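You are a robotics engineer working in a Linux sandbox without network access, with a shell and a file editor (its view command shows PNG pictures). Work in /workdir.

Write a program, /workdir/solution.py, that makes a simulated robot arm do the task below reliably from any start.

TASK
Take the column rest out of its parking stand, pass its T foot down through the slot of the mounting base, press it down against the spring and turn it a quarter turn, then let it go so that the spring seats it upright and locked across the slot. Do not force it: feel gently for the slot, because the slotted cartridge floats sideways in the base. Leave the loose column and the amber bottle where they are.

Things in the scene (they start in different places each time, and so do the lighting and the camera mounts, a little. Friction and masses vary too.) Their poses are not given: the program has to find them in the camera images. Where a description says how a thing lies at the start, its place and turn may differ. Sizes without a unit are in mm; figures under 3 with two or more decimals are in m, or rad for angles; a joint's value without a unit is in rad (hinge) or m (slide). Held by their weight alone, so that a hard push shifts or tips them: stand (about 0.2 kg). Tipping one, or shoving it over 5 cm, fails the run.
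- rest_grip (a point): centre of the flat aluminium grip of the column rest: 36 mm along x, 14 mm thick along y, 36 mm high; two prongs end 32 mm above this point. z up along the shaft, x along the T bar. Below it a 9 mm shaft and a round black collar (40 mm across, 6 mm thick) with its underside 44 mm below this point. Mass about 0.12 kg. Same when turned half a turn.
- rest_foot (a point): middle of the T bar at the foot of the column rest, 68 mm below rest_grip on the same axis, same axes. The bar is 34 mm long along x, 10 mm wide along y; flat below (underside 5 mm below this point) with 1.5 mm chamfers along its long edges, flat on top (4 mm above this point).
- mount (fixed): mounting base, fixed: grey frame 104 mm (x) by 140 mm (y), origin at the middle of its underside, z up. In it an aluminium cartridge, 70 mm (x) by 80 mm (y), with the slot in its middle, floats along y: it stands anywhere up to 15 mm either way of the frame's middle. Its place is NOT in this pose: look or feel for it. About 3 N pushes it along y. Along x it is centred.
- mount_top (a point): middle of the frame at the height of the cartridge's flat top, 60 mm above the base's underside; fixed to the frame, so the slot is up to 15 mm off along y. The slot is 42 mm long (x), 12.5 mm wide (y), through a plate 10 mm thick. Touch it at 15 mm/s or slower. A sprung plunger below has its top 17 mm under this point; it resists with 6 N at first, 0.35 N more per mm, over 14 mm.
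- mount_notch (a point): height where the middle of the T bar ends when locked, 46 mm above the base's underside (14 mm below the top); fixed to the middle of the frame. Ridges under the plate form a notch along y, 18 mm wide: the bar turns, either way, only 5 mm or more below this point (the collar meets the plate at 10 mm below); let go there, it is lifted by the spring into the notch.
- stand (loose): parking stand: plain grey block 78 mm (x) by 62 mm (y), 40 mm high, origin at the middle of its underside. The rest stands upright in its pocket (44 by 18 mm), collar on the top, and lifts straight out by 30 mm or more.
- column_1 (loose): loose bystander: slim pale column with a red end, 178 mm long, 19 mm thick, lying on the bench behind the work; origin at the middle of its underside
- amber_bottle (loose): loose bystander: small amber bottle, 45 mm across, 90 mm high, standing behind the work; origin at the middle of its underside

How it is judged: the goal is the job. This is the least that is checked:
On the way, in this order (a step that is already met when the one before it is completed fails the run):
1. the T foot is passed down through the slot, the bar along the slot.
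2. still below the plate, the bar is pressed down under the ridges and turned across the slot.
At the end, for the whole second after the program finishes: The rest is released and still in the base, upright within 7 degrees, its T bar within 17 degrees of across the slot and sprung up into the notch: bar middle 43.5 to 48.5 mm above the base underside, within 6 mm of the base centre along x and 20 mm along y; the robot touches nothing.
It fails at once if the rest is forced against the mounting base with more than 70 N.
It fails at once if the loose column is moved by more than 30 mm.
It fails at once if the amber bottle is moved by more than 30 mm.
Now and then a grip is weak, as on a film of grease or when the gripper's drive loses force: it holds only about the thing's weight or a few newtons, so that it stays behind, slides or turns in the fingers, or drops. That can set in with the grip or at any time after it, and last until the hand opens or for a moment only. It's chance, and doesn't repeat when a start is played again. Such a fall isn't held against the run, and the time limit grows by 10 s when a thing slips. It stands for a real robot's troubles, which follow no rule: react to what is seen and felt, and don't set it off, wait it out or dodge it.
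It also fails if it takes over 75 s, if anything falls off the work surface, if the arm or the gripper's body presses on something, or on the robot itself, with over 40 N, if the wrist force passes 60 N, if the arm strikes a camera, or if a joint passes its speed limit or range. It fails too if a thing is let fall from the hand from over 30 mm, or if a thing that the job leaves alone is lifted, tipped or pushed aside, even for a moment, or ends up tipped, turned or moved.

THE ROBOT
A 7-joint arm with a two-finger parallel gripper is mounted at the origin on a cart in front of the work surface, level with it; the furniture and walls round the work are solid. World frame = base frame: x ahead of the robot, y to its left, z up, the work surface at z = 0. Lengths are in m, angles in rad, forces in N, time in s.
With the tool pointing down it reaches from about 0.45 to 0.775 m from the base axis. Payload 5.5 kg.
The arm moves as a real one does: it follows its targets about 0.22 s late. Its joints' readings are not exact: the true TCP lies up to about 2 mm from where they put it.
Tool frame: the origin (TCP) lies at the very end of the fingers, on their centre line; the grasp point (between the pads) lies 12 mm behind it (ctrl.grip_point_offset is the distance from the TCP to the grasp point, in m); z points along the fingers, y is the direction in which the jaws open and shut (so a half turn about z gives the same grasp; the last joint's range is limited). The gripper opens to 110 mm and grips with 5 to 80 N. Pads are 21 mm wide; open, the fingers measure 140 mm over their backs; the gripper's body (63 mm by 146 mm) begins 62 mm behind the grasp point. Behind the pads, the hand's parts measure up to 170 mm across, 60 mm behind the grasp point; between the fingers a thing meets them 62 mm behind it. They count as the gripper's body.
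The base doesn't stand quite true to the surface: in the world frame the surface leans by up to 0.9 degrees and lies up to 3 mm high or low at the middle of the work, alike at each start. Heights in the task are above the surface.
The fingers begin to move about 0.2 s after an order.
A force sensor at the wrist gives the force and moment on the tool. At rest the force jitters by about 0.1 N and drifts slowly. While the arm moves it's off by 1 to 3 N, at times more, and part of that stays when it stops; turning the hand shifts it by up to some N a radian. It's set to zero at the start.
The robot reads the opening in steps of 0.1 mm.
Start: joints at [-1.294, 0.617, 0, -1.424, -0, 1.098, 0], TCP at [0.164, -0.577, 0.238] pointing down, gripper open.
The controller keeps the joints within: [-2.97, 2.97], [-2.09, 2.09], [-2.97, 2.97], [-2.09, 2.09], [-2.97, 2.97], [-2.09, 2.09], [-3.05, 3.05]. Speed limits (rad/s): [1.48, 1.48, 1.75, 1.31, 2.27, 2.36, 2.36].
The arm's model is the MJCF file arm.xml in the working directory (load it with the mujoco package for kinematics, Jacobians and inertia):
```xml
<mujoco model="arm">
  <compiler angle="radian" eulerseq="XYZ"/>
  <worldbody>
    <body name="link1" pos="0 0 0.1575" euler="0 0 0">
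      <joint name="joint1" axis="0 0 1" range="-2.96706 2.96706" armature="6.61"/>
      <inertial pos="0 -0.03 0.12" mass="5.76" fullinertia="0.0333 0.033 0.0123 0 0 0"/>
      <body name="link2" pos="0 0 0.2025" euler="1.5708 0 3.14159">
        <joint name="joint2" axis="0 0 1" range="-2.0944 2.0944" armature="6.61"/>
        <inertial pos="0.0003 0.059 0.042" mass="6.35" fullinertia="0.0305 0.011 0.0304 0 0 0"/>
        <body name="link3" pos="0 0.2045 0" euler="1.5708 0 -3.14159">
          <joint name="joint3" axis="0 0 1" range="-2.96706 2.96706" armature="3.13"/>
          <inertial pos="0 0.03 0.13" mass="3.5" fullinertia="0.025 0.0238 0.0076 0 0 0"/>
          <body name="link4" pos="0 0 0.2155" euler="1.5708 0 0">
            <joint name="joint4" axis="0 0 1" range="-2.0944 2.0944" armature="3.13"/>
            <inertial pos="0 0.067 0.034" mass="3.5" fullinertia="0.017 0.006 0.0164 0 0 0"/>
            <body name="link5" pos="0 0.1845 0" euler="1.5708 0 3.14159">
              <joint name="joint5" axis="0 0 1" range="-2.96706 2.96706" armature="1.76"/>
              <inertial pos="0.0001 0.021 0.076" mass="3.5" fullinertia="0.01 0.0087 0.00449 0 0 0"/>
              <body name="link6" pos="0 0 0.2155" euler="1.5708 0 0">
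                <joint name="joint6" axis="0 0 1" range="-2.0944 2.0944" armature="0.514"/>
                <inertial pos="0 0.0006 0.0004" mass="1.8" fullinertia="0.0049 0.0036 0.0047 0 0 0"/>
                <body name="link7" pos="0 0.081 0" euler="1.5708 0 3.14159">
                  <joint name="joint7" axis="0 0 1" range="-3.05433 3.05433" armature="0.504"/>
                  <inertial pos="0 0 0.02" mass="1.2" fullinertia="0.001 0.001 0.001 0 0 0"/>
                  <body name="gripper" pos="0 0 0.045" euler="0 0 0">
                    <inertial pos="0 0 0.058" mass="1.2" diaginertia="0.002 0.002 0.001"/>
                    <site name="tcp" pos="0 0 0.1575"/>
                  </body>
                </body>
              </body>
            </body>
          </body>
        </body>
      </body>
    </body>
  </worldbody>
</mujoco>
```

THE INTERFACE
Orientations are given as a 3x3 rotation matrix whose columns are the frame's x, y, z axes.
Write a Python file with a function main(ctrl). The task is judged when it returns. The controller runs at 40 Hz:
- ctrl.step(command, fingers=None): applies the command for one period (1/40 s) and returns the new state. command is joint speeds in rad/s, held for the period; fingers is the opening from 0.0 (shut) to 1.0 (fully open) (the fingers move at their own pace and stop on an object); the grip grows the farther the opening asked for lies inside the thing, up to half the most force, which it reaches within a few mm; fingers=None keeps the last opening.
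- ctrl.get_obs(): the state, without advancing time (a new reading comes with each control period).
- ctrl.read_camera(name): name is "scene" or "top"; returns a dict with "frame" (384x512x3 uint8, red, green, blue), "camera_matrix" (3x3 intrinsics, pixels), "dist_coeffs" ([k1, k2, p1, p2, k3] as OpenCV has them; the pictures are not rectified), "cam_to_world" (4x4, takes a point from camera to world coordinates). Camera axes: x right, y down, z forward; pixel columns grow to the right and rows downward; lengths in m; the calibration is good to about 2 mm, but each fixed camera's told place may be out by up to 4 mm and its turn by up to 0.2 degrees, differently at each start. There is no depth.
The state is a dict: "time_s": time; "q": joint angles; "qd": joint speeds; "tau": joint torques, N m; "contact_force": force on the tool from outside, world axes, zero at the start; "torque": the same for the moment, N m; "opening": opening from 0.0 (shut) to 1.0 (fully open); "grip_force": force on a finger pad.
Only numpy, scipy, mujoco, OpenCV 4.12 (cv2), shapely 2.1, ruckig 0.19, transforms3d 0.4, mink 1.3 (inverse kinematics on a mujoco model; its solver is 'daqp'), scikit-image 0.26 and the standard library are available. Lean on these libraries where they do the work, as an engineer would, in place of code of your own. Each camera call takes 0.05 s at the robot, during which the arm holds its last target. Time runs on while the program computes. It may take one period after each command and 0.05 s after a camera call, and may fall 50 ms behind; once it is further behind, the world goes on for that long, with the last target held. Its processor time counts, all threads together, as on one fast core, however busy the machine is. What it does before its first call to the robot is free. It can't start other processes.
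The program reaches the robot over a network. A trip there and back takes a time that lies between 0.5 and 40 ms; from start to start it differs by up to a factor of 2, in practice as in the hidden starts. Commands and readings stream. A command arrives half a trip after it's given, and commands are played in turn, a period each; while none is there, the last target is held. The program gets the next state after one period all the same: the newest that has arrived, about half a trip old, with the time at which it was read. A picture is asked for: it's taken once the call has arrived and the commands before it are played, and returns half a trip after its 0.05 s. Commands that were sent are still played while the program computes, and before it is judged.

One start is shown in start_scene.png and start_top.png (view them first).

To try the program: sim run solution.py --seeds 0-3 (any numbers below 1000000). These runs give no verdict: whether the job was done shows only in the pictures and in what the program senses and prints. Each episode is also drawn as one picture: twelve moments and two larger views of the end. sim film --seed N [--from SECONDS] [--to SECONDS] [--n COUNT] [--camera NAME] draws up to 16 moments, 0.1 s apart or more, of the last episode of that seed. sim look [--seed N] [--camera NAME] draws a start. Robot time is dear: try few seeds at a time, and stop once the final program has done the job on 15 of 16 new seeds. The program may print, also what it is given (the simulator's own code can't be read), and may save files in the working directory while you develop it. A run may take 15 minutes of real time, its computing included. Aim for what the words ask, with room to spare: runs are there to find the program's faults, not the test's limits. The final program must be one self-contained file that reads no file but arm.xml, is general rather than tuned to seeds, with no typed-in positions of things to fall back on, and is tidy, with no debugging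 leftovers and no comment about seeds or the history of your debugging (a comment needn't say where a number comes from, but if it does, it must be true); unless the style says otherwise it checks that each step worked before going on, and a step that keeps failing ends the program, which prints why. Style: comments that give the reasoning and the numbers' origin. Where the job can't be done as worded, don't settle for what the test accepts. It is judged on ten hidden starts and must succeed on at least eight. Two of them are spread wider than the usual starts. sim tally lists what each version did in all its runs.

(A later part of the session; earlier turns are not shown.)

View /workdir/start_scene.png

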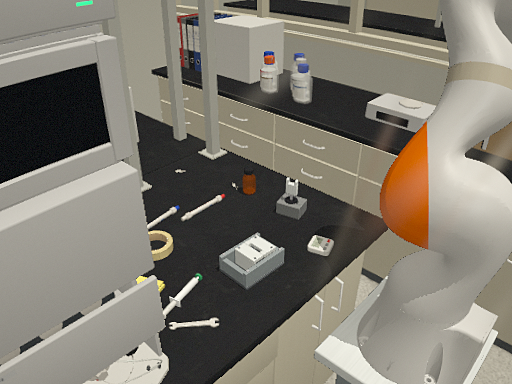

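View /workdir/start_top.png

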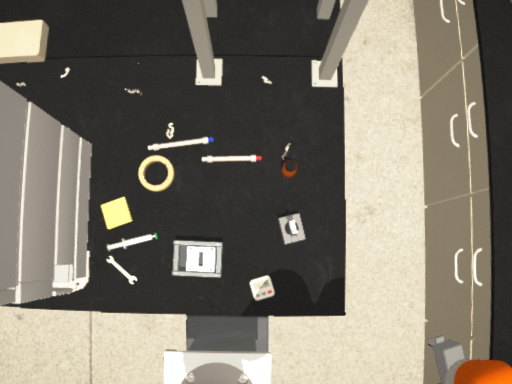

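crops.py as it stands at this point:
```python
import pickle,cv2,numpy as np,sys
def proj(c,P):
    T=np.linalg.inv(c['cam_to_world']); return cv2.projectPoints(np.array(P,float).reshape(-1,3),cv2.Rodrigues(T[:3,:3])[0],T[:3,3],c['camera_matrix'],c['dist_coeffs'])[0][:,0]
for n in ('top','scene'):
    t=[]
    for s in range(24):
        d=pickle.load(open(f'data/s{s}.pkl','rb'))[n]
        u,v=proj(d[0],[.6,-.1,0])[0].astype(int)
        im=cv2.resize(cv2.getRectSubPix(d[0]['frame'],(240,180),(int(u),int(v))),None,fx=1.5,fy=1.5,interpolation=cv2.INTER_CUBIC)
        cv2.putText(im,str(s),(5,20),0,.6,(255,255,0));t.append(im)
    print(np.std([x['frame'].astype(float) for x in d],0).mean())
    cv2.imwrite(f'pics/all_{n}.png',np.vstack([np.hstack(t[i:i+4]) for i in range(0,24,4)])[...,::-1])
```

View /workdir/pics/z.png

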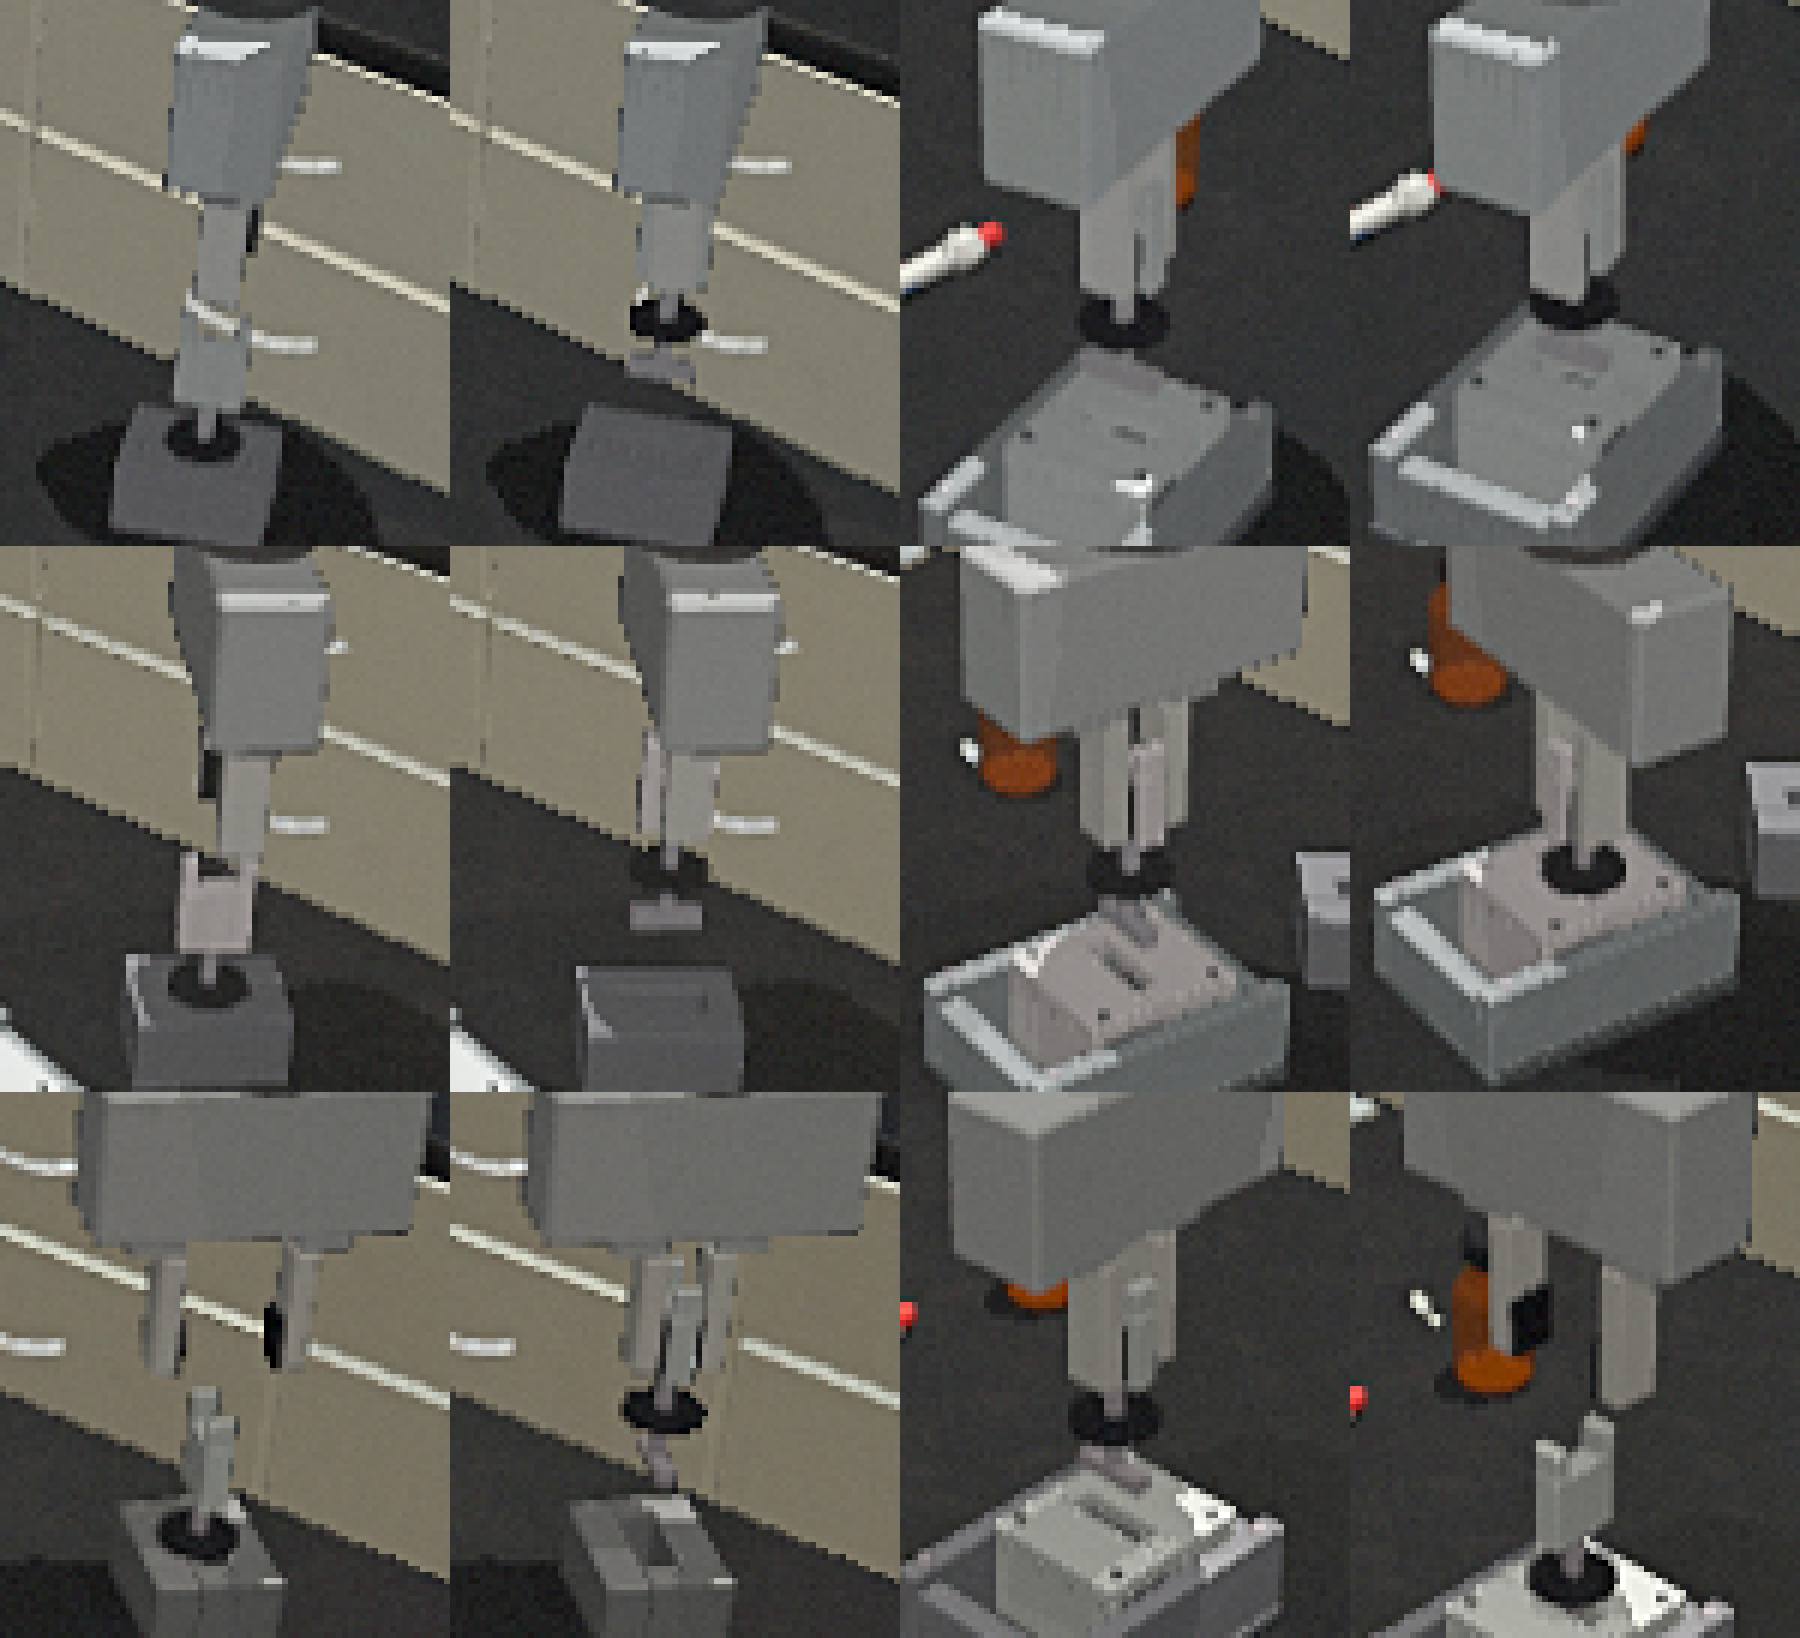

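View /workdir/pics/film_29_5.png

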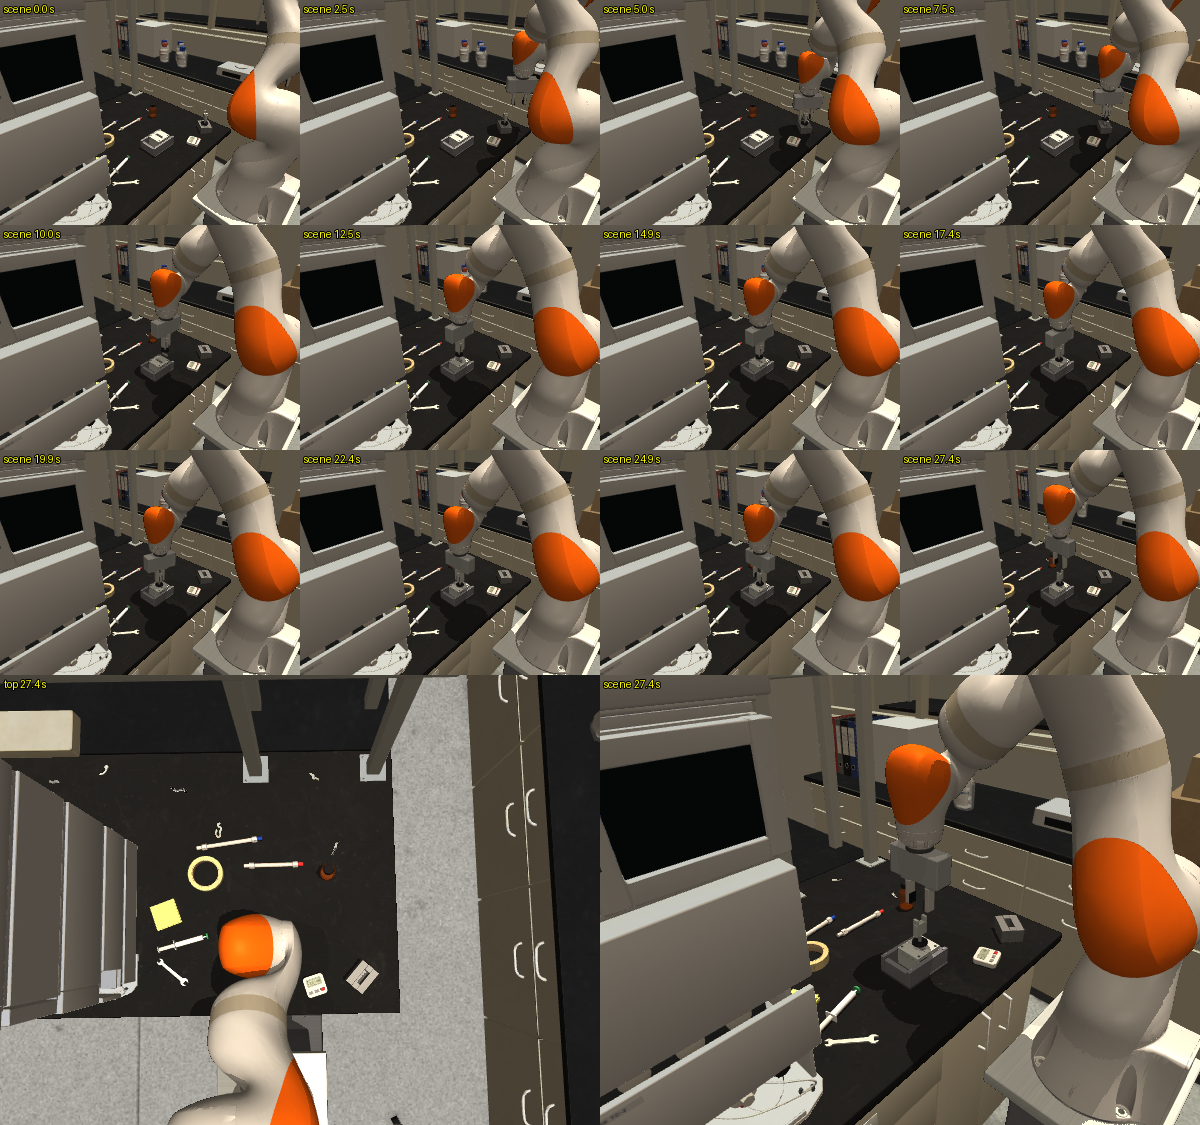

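```bash
cd /workdir; cat > p1.py <<'E'
"""Move the column rest from its stand into the mounting base and lock it with a quarter turn.

Things are located by drawing simple solid models of them and fitting these to the pictures.
A pixel is 2 to 3 mm wide and the cameras' calibration is out by more than the slot's play, so
the held rest is sighted in the same camera as the slot, where that error cancels. Heights are
confirmed by touch. A grip that slips is renewed; a rest that falls is looked for and picked up.

Sizes come from the task description unless a comment says otherwise.
"""
import itertools

import cv2
import mink
import mujoco
import numpy as np
import ruckig
from scipy.optimize import least_squares
from scipy.spatial.transform import Rotation

cv2.setNumThreads(1)  # all threads' processor time counts, and the pictures are small

MM = 1e-3
DEG = np.pi / 180
DT = 1 / 40
UP = np.array([0.0, 0.0, 1.0])

# The rest's pose is that of rest_grip. Its height above the cartridge's top when ...
FOOT_ON_PLATE = 73 * MM    # the bar's underside (68 + 5 mm down) is level with the top,
ON_PLUNGER = 56 * MM       # the bar meets the plunger, 17 mm lower,
LOCKED = 54 * MM           # the bar's middle is in the notch, 14 mm below the top,
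COLLAR_DOWN = 44 * MM      # the collar lies on the top. The bar turns up to 5 mm above this.
PLATE_HEIGHT = 60 * MM
PARKED = 40 * MM + COLLAR_DOWN  # the rest's height above the stand's underside

STROKE = 110 * MM
# Hard contacts are stiff and the arm lags: stopping from 6 mm/s was measured to add up to 40 N.
CREEP = 2 * MM
SLOW = 8 * MM


class Failure(Exception):
    """The job cannot go on."""


class Lost(Exception):
    """The rest is not where it was thought to be and has to be looked for."""


# ---------------------------------------------------------------------------------- geometry

def pose(xyz=(0, 0, 0), yaw=0.0, pitch=0.0, roll=0.0):
    T = np.eye(4)
    T[:3, :3] = Rotation.from_euler("ZYX", [yaw, pitch, roll]).as_matrix()
    T[:3, 3] = xyz
    return T


def apply(T, points):
    return np.asarray(points, float) @ T[:3, :3].T + T[:3, 3]


def raised(T, height):
    return pose(UP * height) @ T


def relative(A, B):
    """Pose B in the frame of pose A."""
    return np.linalg.solve(A, B)


def yaw_of(T):
    return np.arctan2(T[1, 0], T[0, 0])


def tilt_of(T):
    return np.arccos(np.clip(T[2, 2], -1, 1))


def half_turns(angle):
    """The angle folded into +-90 degrees: rest, stand and slot repeat every half turn."""
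    return (angle + np.pi / 2) % np.pi - np.pi / 2


def between(A, B, share):
    """Pose on the straight way, with an even turn, from A to B."""
    turn = Rotation.from_matrix(B[:3, :3] @ A[:3, :3].T).as_rotvec()
    T = A + (B - A) * share
    T[:3, :3] = Rotation.from_rotvec(turn * share).as_matrix() @ A[:3, :3]
    return T


# ------------------------------------------------------------------------------ solid models
# A model is a list of (pose, prisms, axes), drawn in that order. Within one entry the prisms
# are drawn from far to near along `axes`, the axes along which they are stacked.

class Prism:
    """Upright convex prism, given in mm. Faces with the same label share a colour."""

    def __init__(self, name, outline, z0, z1):
        n = len(outline)
        self.vertices = np.vstack([np.c_[outline, np.full(n, z)] for z in (z0, z1)]) * MM
        self.faces = [np.arange(n), np.arange(n, 2 * n)]
        self.labels = [(name, "under"), (name, "top")]
        normals = [(0, 0, -1), (0, 0, 1)]
        for i in range(n):
            j = (i + 1) % n
            dx, dy = outline[j] - outline[i]
            self.faces.append(np.array([i, j, n + j, n + i]))
            self.labels.append((name, i if n == 4 else "round"))
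            normals.append((dy, -dx, 0))
        self.normals = np.array(normals, float)
        self.offsets = np.sum(self.normals * self.vertices[[f[0] for f in self.faces]], axis=1)
        self.bounds = self.vertices.min(0), self.vertices.max(0)


def box(name, size_x, size_y, z0, z1, x=0.0, y=0.0):
    corners = np.array([(-1, -1), (1, -1), (1, 1), (-1, 1)])
    return Prism(name, corners * (size_x / 2, size_y / 2) + (x, y), z0, z1)


def disc(name, diameter, z0, z1, sides):
    angles = np.arange(sides) * 2 * np.pi / sides
    return Prism(name, np.c_[np.cos(angles), np.sin(angles)] * diameter / 2, z0, z1)


# The prongs' width (6 mm) is estimated from pictures.
REST_PARTS = [box("bar", 34, 10, -73, -64), disc("shaft", 9, -64, -44, 8),
              disc("collar", 40, -44, -38, 16), disc("shaft", 9, -38, -18, 8),
              box("grip", 36, 14, -18, 18),
              box("grip", 6, 14, 18, 32, x=-15), box("grip", 6, 14, 18, 32, x=15)]
STAND_PARTS = [box("stand", 78, 62, 0, 40)]
# The heights and widths of the frame's floor, rails and end walls were fitted to pictures.
FLOOR_PARTS = [box("floor", 104, 140, 0, 8)]
WALL_PARTS = ([box("frame", 14, 140, 8, 51, x=x) for x in (-45, 45)]
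              + [box("frame", 70, 14, 8, 43, y=y) for y in (-63, 63)])


def rest_model(T):
    return [(T, REST_PARTS, (2, 0))]


def stand_model(T):
    return [(T, STAND_PARTS, (2,))]


def mount_model(T, shift):
    """The base, with its cartridge `shift` off the middle."""
    y = shift / MM
    return [(T, FLOOR_PARTS, (2,)),
            (T, WALL_PARTS + [box("cartridge", 70, 80, 8, 60, y=y)], (0, 1)),
            (T, [box("slot", 42, 12.5, 60, 60, y=y)], (2,))]


def hand_model(tcp, gap, eye):
    """The parts of the hand behind a held thing and in front of it, seen from `eye`."""
    near = np.sign((eye - tcp[:3, 3]) @ tcp[:3, 1])
    half = gap / MM / 2

    def finger(side):  # 15 mm thick in all; the black pad's share is estimated from pictures
        return (tcp, [box("pad", 21, 3, -28, 0, y=side * (half + 1.5)),
                      box("finger", 21, 12, -74, 0, y=side * (half + 9))], (1,))

    return [finger(-near)], [finger(near), (tcp, [box("body", 63, 146, -145, -74)], (2,))]


# ------------------------------------------------------------------------------------ vision

class Camera:
    def __init__(self, ctrl, name, blur):
        self.ctrl, self.name = ctrl, name
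        self.blur = blur       # softness of edges, pixels
        self.backdrop = None   # the first picture with the rest painted out
        self.shades = {}       # part name -> (darkest, brightest) that it can look
        shot = self.snap(3)
        self.matrix, self.distortion = shot["camera_matrix"], shot["dist_coeffs"]
        self.pose = np.array(shot["cam_to_world"])

    def snap(self, count=2):
        shots = [self.ctrl.read_camera(self.name) for _ in range(count)]
        self.image = np.mean([s["frame"] for s in shots], axis=0, dtype=np.float32)
        return shots[0]

    def project(self, points, T=None):
        T = self.pose if T is None else T
        local = (np.reshape(points, (-1, 3)) - T[:3, 3]) @ T[:3, :3]
        zero = np.zeros(3)
        return cv2.projectPoints(local, zero, zero, self.matrix, self.distortion)[0][:, 0]

    def point_at(self, pixel, z):
        """The point at height z that is seen in a pixel."""
        x, y = cv2.undistortPoints(np.array([[pixel]], float), self.matrix, self.distortion)[0, 0]
        ray = self.pose[:3, :3] @ (x, y, 1)
        return self.pose[:3, 3] + ray * (z - self.pose[2, 3]) / ray[2]

    def polygons(self, model):
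        """(label, corner pixels) of the faces turned to the camera, in drawing order."""
        for T, parts, axes in model:
            eye = (self.pose[:3, 3] - T[:3, 3]) @ T[:3, :3]
            parts = sorted(parts, key=lambda p: [-max(p.bounds[0][a] - eye[a], 0,
                                                      eye[a] - p.bounds[1][a]) for a in axes])
            pixels = self.project(apply(T, np.vstack([p.vertices for p in parts])))
            for part in parts:
                for i in np.flatnonzero(part.normals @ eye > part.offsets):
                    yield part.labels[i], pixels[part.faces[i]]
                pixels = pixels[len(part.vertices):]

    def silhouette(self, model, margin):
        mask = np.zeros(self.image.shape[:2], np.uint8)
        for _, pixels in self.polygons(model):
            cv2.fillConvexPoly(mask, np.rint(pixels).astype(np.int32), 1)
        return cv2.dilate(mask, cv2.getStructuringElement(cv2.MORPH_ELLIPSE, (2 * margin + 1,) * 2))


class Patch:
    """The pixels on and round the model `focus`, to be compared with drawings of models.

    The lighting is unknown, so each face is given the flat colour that suits the picture best.
    """
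    FINE = 5          # drawing is done this much finer than the pixels
    OUTLIER = 25.0    # grey levels; larger misfits (shadows, screws, clutter) count ever less
    LABELS = 48       # room for the labels of every face that one patch can show

    def __init__(self, camera, focus, margin=3):
        self.camera = camera
        mask = camera.silhouette(focus, margin)
        u, v, width, height = cv2.boundingRect(mask)
        if width == 0:
            raise Failure(f"the work is out of the {camera.name} camera's view")
        window = np.s_[v:v + height, u:u + width]
        self.corner = np.array([u, v])
        self.mask = mask[window] > 0
        self.seen = camera.image[window][self.mask]
        self.behind = 0 if camera.backdrop is None else camera.backdrop[window][self.mask]
        cells = np.arange(width * height).reshape(height, width) * self.LABELS
        self.cells = cells.repeat(self.FINE, 0).repeat(self.FINE, 1)
        self.ids = {("background", None): 0}

    def cover(self, model):
        """The share of each pixel that each label covers."""
        drawing = np.zeros(self.cells.shape, np.uint8)
        for label, pixels in self.camera.polygons(model):
            fine = (pixels - self.corner + 0.5) * self.FINE - 0.5
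            cv2.fillConvexPoly(drawing, np.rint(fine * 16).astype(np.int32),
                               self.ids.setdefault(label, len(self.ids)), shift=4)
        counts = np.bincount((self.cells + drawing).ravel(), minlength=self.mask.size * self.LABELS)
        shares = counts.reshape(*self.mask.shape, -1).astype(np.float32) / self.FINE ** 2
        return cv2.GaussianBlur(shares, (3, 3), self.camera.blur)[self.mask]

    def paint(self, model):
        """Choose the faces' colours and the pixels' weights; return the misfit that is left."""
        cover = self.cover(model)
        target = self.seen - cover[:, :1] * self.behind
        limits = np.tile((-255.0, 280.0), (self.LABELS, 1))  # over 255: overexposed faces
        for (name, _), i in self.ids.items():
            limits[i] = self.camera.shades.get(name, limits[i])
        weights = np.ones((len(cover), 1), np.float32)
        for _ in range(3):
            # The faint pull to mid-grey settles the faces that are hidden.
            weighted = (cover * weights).T
            colours = np.linalg.solve(weighted @ cover + 0.02 * np.eye(self.LABELS),
                                      weighted @ target + 0.02 * 128)
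            self.colours = np.clip(colours, limits[:, :1], limits[:, 1:]).astype(np.float32)
            error = np.mean((cover @ self.colours - target) ** 2, axis=1) / self.OUTLIER ** 2
            weights = 1 / (1 + error[:, None])
        self.weights = np.sqrt(weights)
        return np.log1p(error).sum()

    def brightness(self, name, face="top"):
        return self.colours[self.ids[name, face]].mean()

    def residual(self, model):
        cover = self.cover(model)
        drawn = cover @ self.colours + cover[:, :1] * self.behind
        return ((drawn - self.seen) * self.weights).ravel()


def fit(cameras, build, start, steps, spread=None, focus=None, rounds=15):
    """Adjust x until the model build(x) matches the pictures round the model focus(x).

    Gauss-Newton, with colours, weights and patch renewed in each round. `steps` are changes of x
    that move edges by a fraction of a pixel; `spread` is how far x is expected to lie from `start`.
    """
    noise = 60.0  # grey levels; generous, since neighbouring pixels share the model's faults
    start, steps = np.array(start, float), np.array(steps, float)
    pull = (steps / (20 * steps if spread is None else np.array(spread))) ** 2
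    x = start.copy()
    for _ in range(rounds):
        patches = [Patch(camera, (focus or build)(x)) for camera in cameras]
        for patch in patches:
            patch.paint(build(x))

        def residual(at):
            return np.concatenate([patch.residual(build(at)) for patch in patches]) / noise

        slopes = np.array([residual(x + d) - residual(x - d) for d in np.diag(steps)]) / 2
        change = -np.linalg.solve(slopes @ slopes.T + np.diag(pull),
                                  slopes @ residual(x) + pull * (x - start) / steps)
        x += np.clip(change, -4, 4) * steps
        if np.abs(change).max() < 0.06:
            break
    return x


def find_blocks(camera, rectangles, z, count):
    """Best matches (x, y, yaw) for nested rectangles (mm, mm, brightness) on the dark bench."""
    cell = 3 * MM
    xs, ys = np.arange(0.2, 0.95, cell), np.arange(-0.65, 0.65, cell)  # all within reach ahead
    grid = np.stack(np.meshgrid(xs, ys, [z], indexing="ij"), axis=-1)
    pixels = camera.project(grid).reshape(len(xs), len(ys), 2).astype(np.float32)
    # The darkest channel favours grey things; the root evens out light and shade.
    plan = cv2.remap(np.sqrt(camera.image.min(2)), pixels, None, cv2.INTER_LINEAR)
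    reach = int(np.hypot(*rectangles[0][:2]) * MM / cell / 2) + 1
    u, v = np.mgrid[-reach:reach + 1, -reach:reach + 1] * cell / MM
    yaws = np.arange(-90, 90, 6) * DEG
    scores = []
    for yaw in yaws:
        x, y = u * np.cos(yaw) + v * np.sin(yaw), v * np.cos(yaw) - u * np.sin(yaw)
        template = np.zeros(u.shape, np.float32)
        for size_x, size_y, brightness in rectangles:
            template[(abs(x) < size_x / 2) & (abs(y) < size_y / 2)] = brightness
        scores.append(cv2.matchTemplate(plan, template, cv2.TM_CCOEFF_NORMED))
    best, turn = np.max(scores, axis=0), np.argmax(scores, axis=0)
    found = []
    for _ in range(count):
        i, j = np.unravel_index(best.argmax(), best.shape)
        found.append((xs[i + reach], ys[j + reach], yaws[turn[i, j]]))
        cv2.circle(best, (int(j), int(i)), reach, -1, -1)
    return found


def reconcile(cameras, sightings, heights):
    """Correct the cameras' poses so that they agree on points at known heights above the bench.

    sightings[camera][point] is where that camera alone puts the point. Returns the points.
    The expected errors are a little over half of the stated limits.
    """
    pixels = [camera.project(points) for camera, points in zip(cameras, sightings)]
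    middle = np.mean(sightings, axis=(0, 1))[:2]

    def unpack(x):
        errors, bench, places = x[:12].reshape(2, 6), x[12:15], x[15:].reshape(-1, 2) * MM
        poses = [camera.pose @ pose(e[:3] * 2.5 * MM, *e[3:] * 0.12 * DEG)
                 for camera, e in zip(cameras, errors)]
        z = heights + bench[0] * 2 * MM + (places - middle) @ bench[1:] * 0.5 * DEG
        return poses, np.c_[places, z]

    def residual(x):
        poses, points = unpack(x)
        misses = [c.project(points, T) - seen for c, T, seen in zip(cameras, poses, pixels)]
        return np.r_[x[:15], np.ravel(misses) / 0.2]  # fits are taken as good to 0.2 pixels

    start = np.r_[np.zeros(15), np.mean(sightings, axis=0)[:, :2].ravel() / MM]
    poses, points = unpack(least_squares(residual, start).x)
    for camera, T in zip(cameras, poses):
        camera.pose = T
    return points


class Bench:
    """Where things are, in the frame on which the two cameras agree."""

    def __init__(self, ctrl):
        self.top, self.scene = Camera(ctrl, "top", 0.65), Camera(ctrl, "scene", 0.45)
        self.cameras = [self.top, self.scene]
        mounts, stands = self.sight_mount(), self.sight_stand()
        sightings = [[apply(pose((*m[:2], 0), m[2]), (0, m[3], PLATE_HEIGHT)), (*s[:2], 40 * MM)]
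                     for m, s in zip(mounts, stands)]
        slot, stand_top = reconcile(self.cameras, sightings, np.array([PLATE_HEIGHT, 40 * MM]))

        # Turns and the cartridge's shift are best seen from above.
        yaw, shift = mounts[0][2:]
        self.slot = pose(slot, yaw)
        self.mount = self.slot @ pose((0, -shift, -PLATE_HEIGHT))
        self.mount_model = mount_model(self.mount, shift)
        self.stand = pose(stand_top - UP * 40 * MM, stands[0][2])

        def parked(x):  # the pocket leaves the rest some play
            return self.stand @ pose((x[0], x[1], PARKED), x[2])

        self.parked_rest = parked(fit(
            self.cameras, lambda x: stand_model(self.stand) + rest_model(parked(x)), np.zeros(3),
            [MM, MM, 3 * DEG], [3 * MM, 3 * MM, 3 * DEG], lambda x: rest_model(parked(x))))
        for camera in self.cameras:
            self.learn_look(camera)

    def sight_mount(self):
        """(x, y, yaw, cartridge shift) by the top camera and by the scene camera."""
        def build(x):
            return mount_model(pose((x[0], x[1], 0), x[2]), x[3])

        steps = [MM, MM, DEG, MM]
        for block in find_blocks(self.top, [(104, 140, 0.8), (70, 70, 1)], 50 * MM, 3):
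            x = fit([self.top], build, [*block, 0], steps, rounds=30)
            patch = Patch(self.top, build(x))
            patch.paint(build(x))
            if patch.brightness("slot") < 0.88 * patch.brightness("cartridge"):
                return x, self.second_opinion(build, x, steps)
        raise Failure("no mounting base with a slot is to be seen")

    def sight_stand(self):
        """(x, y, yaw, the rest's x and y in the pocket) by the top and by the scene camera."""
        def build(x):
            T = pose((x[0], x[1], 0), x[2])
            return stand_model(T) + rest_model(T @ pose((x[3], x[4], PARKED)))

        steps = [MM, MM, 2 * DEG, MM, MM]
        for bx, by, yaw in find_blocks(self.top, [(78, 62, 1), (36, 36, 0.6)], 40 * MM, 8):
            # The block is nearly square, so the match may be a quarter turn out.
            fits = [fit([self.top], build, [bx, by, half_turns(yaw + turn), 0, 0], steps,
                        [20 * MM, 20 * MM, 30 * DEG, 2 * MM, 2 * MM]) for turn in (0, np.pi / 2)]
            patch = Patch(self.top, build(fits[0]) + build(fits[1]))
            x = min(fits, key=lambda x: patch.paint(build(x)))
            patch.paint(build(x))
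            # Clutter of the same size lacks the black collar under a bright grip.
            collar = patch.brightness("collar")
            if collar < 0.55 * patch.brightness("grip") and collar < 0.8 * patch.brightness("stand"):
                return x, self.second_opinion(build, x, steps)
        raise Failure("no stand with the rest in it is to be seen")

    def second_opinion(self, build, x, steps):
        """The top camera's fit x with its place as the scene camera sees it."""
        patch = Patch(self.scene, build(x), margin=7)
        nearby = [x[:2] + np.array(d) * MM for d in itertools.product(range(-12, 13, 6), repeat=2)]
        start = min(nearby, key=lambda xy: patch.paint(build([*xy, *x[2:]])))
        return np.r_[fit([self.scene], lambda xy: build([*xy, *x[2:]]), start, steps[:2]), x[2:]]

    def learn_look(self, camera):
        """Note what the rest looks like in this light, and what the bench looks like without it."""
        rest = rest_model(self.parked_rest)
        patch = Patch(camera, self.mount_model + rest)
        patch.paint(self.furniture(camera) + rest)
        metal = (0.35 * patch.brightness("cartridge"), 280)  # shade takes about half the light
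        camera.shades = {"grip": metal, "shaft": metal, "bar": metal, "background": (-25, 25),
                         "collar": (0, patch.brightness("collar") + 10)}
        camera.backdrop = cv2.inpaint(camera.image.astype(np.uint8), camera.silhouette(rest, 2),
                                      2, cv2.INPAINT_TELEA).astype(np.float32)

    def furniture(self, camera):
        """Base and stand, the farther one first."""
        far, near = sorted([self.mount_model, stand_model(self.stand)],
                           key=lambda m: -np.linalg.norm((m[0][0] - camera.pose)[:3, 3]))
        return far + near
E
cat > t3.py <<'E'
from p1 import *
import pickle,time,sys
np.set_printoptions(precision=1,suppress=True,linewidth=200)
class C:
    def __init__(s,d): s.d=d;s.i=0
    def read_camera(s,n): s.i+=1; return s.d[n][s.i%4]
T=[]
for s in range(int(sys.argv[1]),int(sys.argv[2])):
    d=pickle.load(open(f'data/s{s}.pkl','rb')); t=time.process_time()
    try:b=Bench(C(d))
    except Failure as e: print(s,e);continue
    r=relative(b.stand,b.parked_rest)
    print(s,b.slot[:3,3]*1e3,"%.1f"%(yaw_of(b.slot)/DEG),b.stand[:3,3]*1e3,"%.1f"%(yaw_of(b.stand)/DEG),r[:2,3]*1e3,"%.1f"%(yaw_of(r)/DEG),"r %.3f %.3f t %.2f"%(np.hypot(*b.slot[:2,3]),np.hypot(*b.stand[:2,3]),time.process_time()-t),[int(c.shades['collar'][1]) for c in b.cameras])
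E
OPENBLAS_NUM_THREADS=1 python t3.py 0 24
```

```text
0 [555.6  25.4  59.6] -16.4 [ 511.5 -122.5   -1. ] 35.7 [1.2 0.6] 1.0 r 0.556 0.526 t 0.90 [82, 55]
1 [413.9 107.2  60.5] 37.1 [ 544.4 -197.4   -0.6] -4.1 [-3.   0.7] -1.9 r 0.428 0.579 t 1.17 [61, 37]
2 [567.2  35.9  59.1] -12.0 [ 625.5 -299.3   -1.4] -2.7 [ 0.2 -1.4] -1.7 r 0.568 0.693 t 1.12 [66, 34]
3 [521.   29.6  59.4] 16.3 [ 514.5 -266.4    0.4] 28.9 [-0.8  0.7] -2.3 r 0.522 0.579 t 1.14 [139, 45]
4 [503.6 -46.   60.1] -12.7 [ 482.7 -212.7    0.3] 46.1 [0.5 1.2] 0.4 r 0.506 0.527 t 1.08 [91, 52]
5 [460.3   9.1  59.9] -1.0 [ 370.6 -264.     0.2] -41.3 [0.5 0.6] 0.7 r 0.460 0.455 t 1.20 [79, 41]
6 [463.  -20.4  60.1] 4.4 [ 525.4 -326.9   -0.3] 21.4 [-2.1 -1.1] -2.0 r 0.463 0.619 t 1.27 [82, 44]
7 [513.9  65.4  59.3] -4.1 [ 527.6 -217.8   -0.9] 34.4 [ 0.  -0.7] -1.3 r 0.518 0.571 t 1.10 [92, 48]
8 [513.5  72.6  60.7] 27.8 [ 413.8 -288.3    0.2] -38.8 [-1.1 -0.5] -1.6 r 0.519 0.504 t 1.00 [95, 50]
9 [567.7 -14.4  59.3] 27.1 [ 643.  -157.2   -0.7] -23.1 [-2.  -0.6] -5.7 r 0.568 0.662 t 1.11 [89, 34]
10 [503.5  21.9  60.3] -8.6 [ 420.1 -279.2   -0.6] -7.8 [1.6 0.3] -0.1 r 0.504 0.504 t 1.02 [73, 58]
11 [573.1   2.7  59.8] -15.5 [ 466.3 -213.5    0.1] 23.4 [-0.3 -0.6] 0.6 r 0.573 0.513 t 1.12 [63, 44]
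12 [450.4   5.3  59.5] -7.2 [ 576.  -195.4    0.8] 51.3 [ 1.3 -2. ] -1.8 r 0.450 0.608 t 1.10 [100, 54]
13 [547.6 -51.3  59.9] -2.1 [ 556.8 -187.6   -0.1] 35.6 [ 1.5 -1.5] -2.6 r 0.550 0.587 t 1.00 [119, 45]
14 [635.9 -32.6  61.5] 32.4 [ 390.6 -298.9   -1.5] 1.0 [1.9 0.6] -0.8 r 0.637 0.492 t 1.06 [62, 65]
15 [554.6 -43.3  60.3] -14.6 [ 529.  -257.7   -1. ] 1.6 [1.3 1.2] 0.5 r 0.556 0.588 t 0.86 [91, 36]
16 [561.1  49.4  59.6] 2.9 [ 494.6 -186.5   -1.1] -46.7 [-0.3 -1.5] -2.4 r 0.563 0.529 t 1.01 [96, 46]
17 [500.5  57.6  59.8] 4.1 [ 562.9 -284.5    0.5] 3.8 [-3.  -0.4] -2.2 r 0.504 0.631 t 1.15 [85, 38]
18 [512.5  63.5  60.3] -12.4 [ 415.6 -261.    -0.8] -7.0 [-1.3 -0.5] 1.7 r 0.516 0.491 t 0.92 [97, 52]
19 [530.9  61.2  59.6] -13.7 [ 511.6 -105.6   -0.1] -8.5 [1.7 1.5] -2.7 r 0.534 0.522 t 1.11 [100, 38]
20 [578.3 -95.1  60.9] 12.8 [ 482.6 -320.7   -0.8] 4.4 [-0.  1.] -1.0 r 0.586 0.579 t 1.16 [87, 53]
21 [511.8 -40.9  60.5] -12.1 [ 543.2 -200.     0.3] 41.6 [ 1.4 -0.4] 2.7 r 0.513 0.579 t 0.92 [79, 42]
22 [572.5  30.1  59.2] 20.1 [ 524.8 -126.2   -1.2] -22.3 [-0.3  0.3] -2.0 r 0.573 0.540 t 0.87 [102, 49]
23 [516.2 -29.2  59.4] -10.8 [ 417.2 -214.5   -0.4] 4.3 [-0.5 -1.4] -3.2 r 0.517 0.469 t 0.93 [63, 53]
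```

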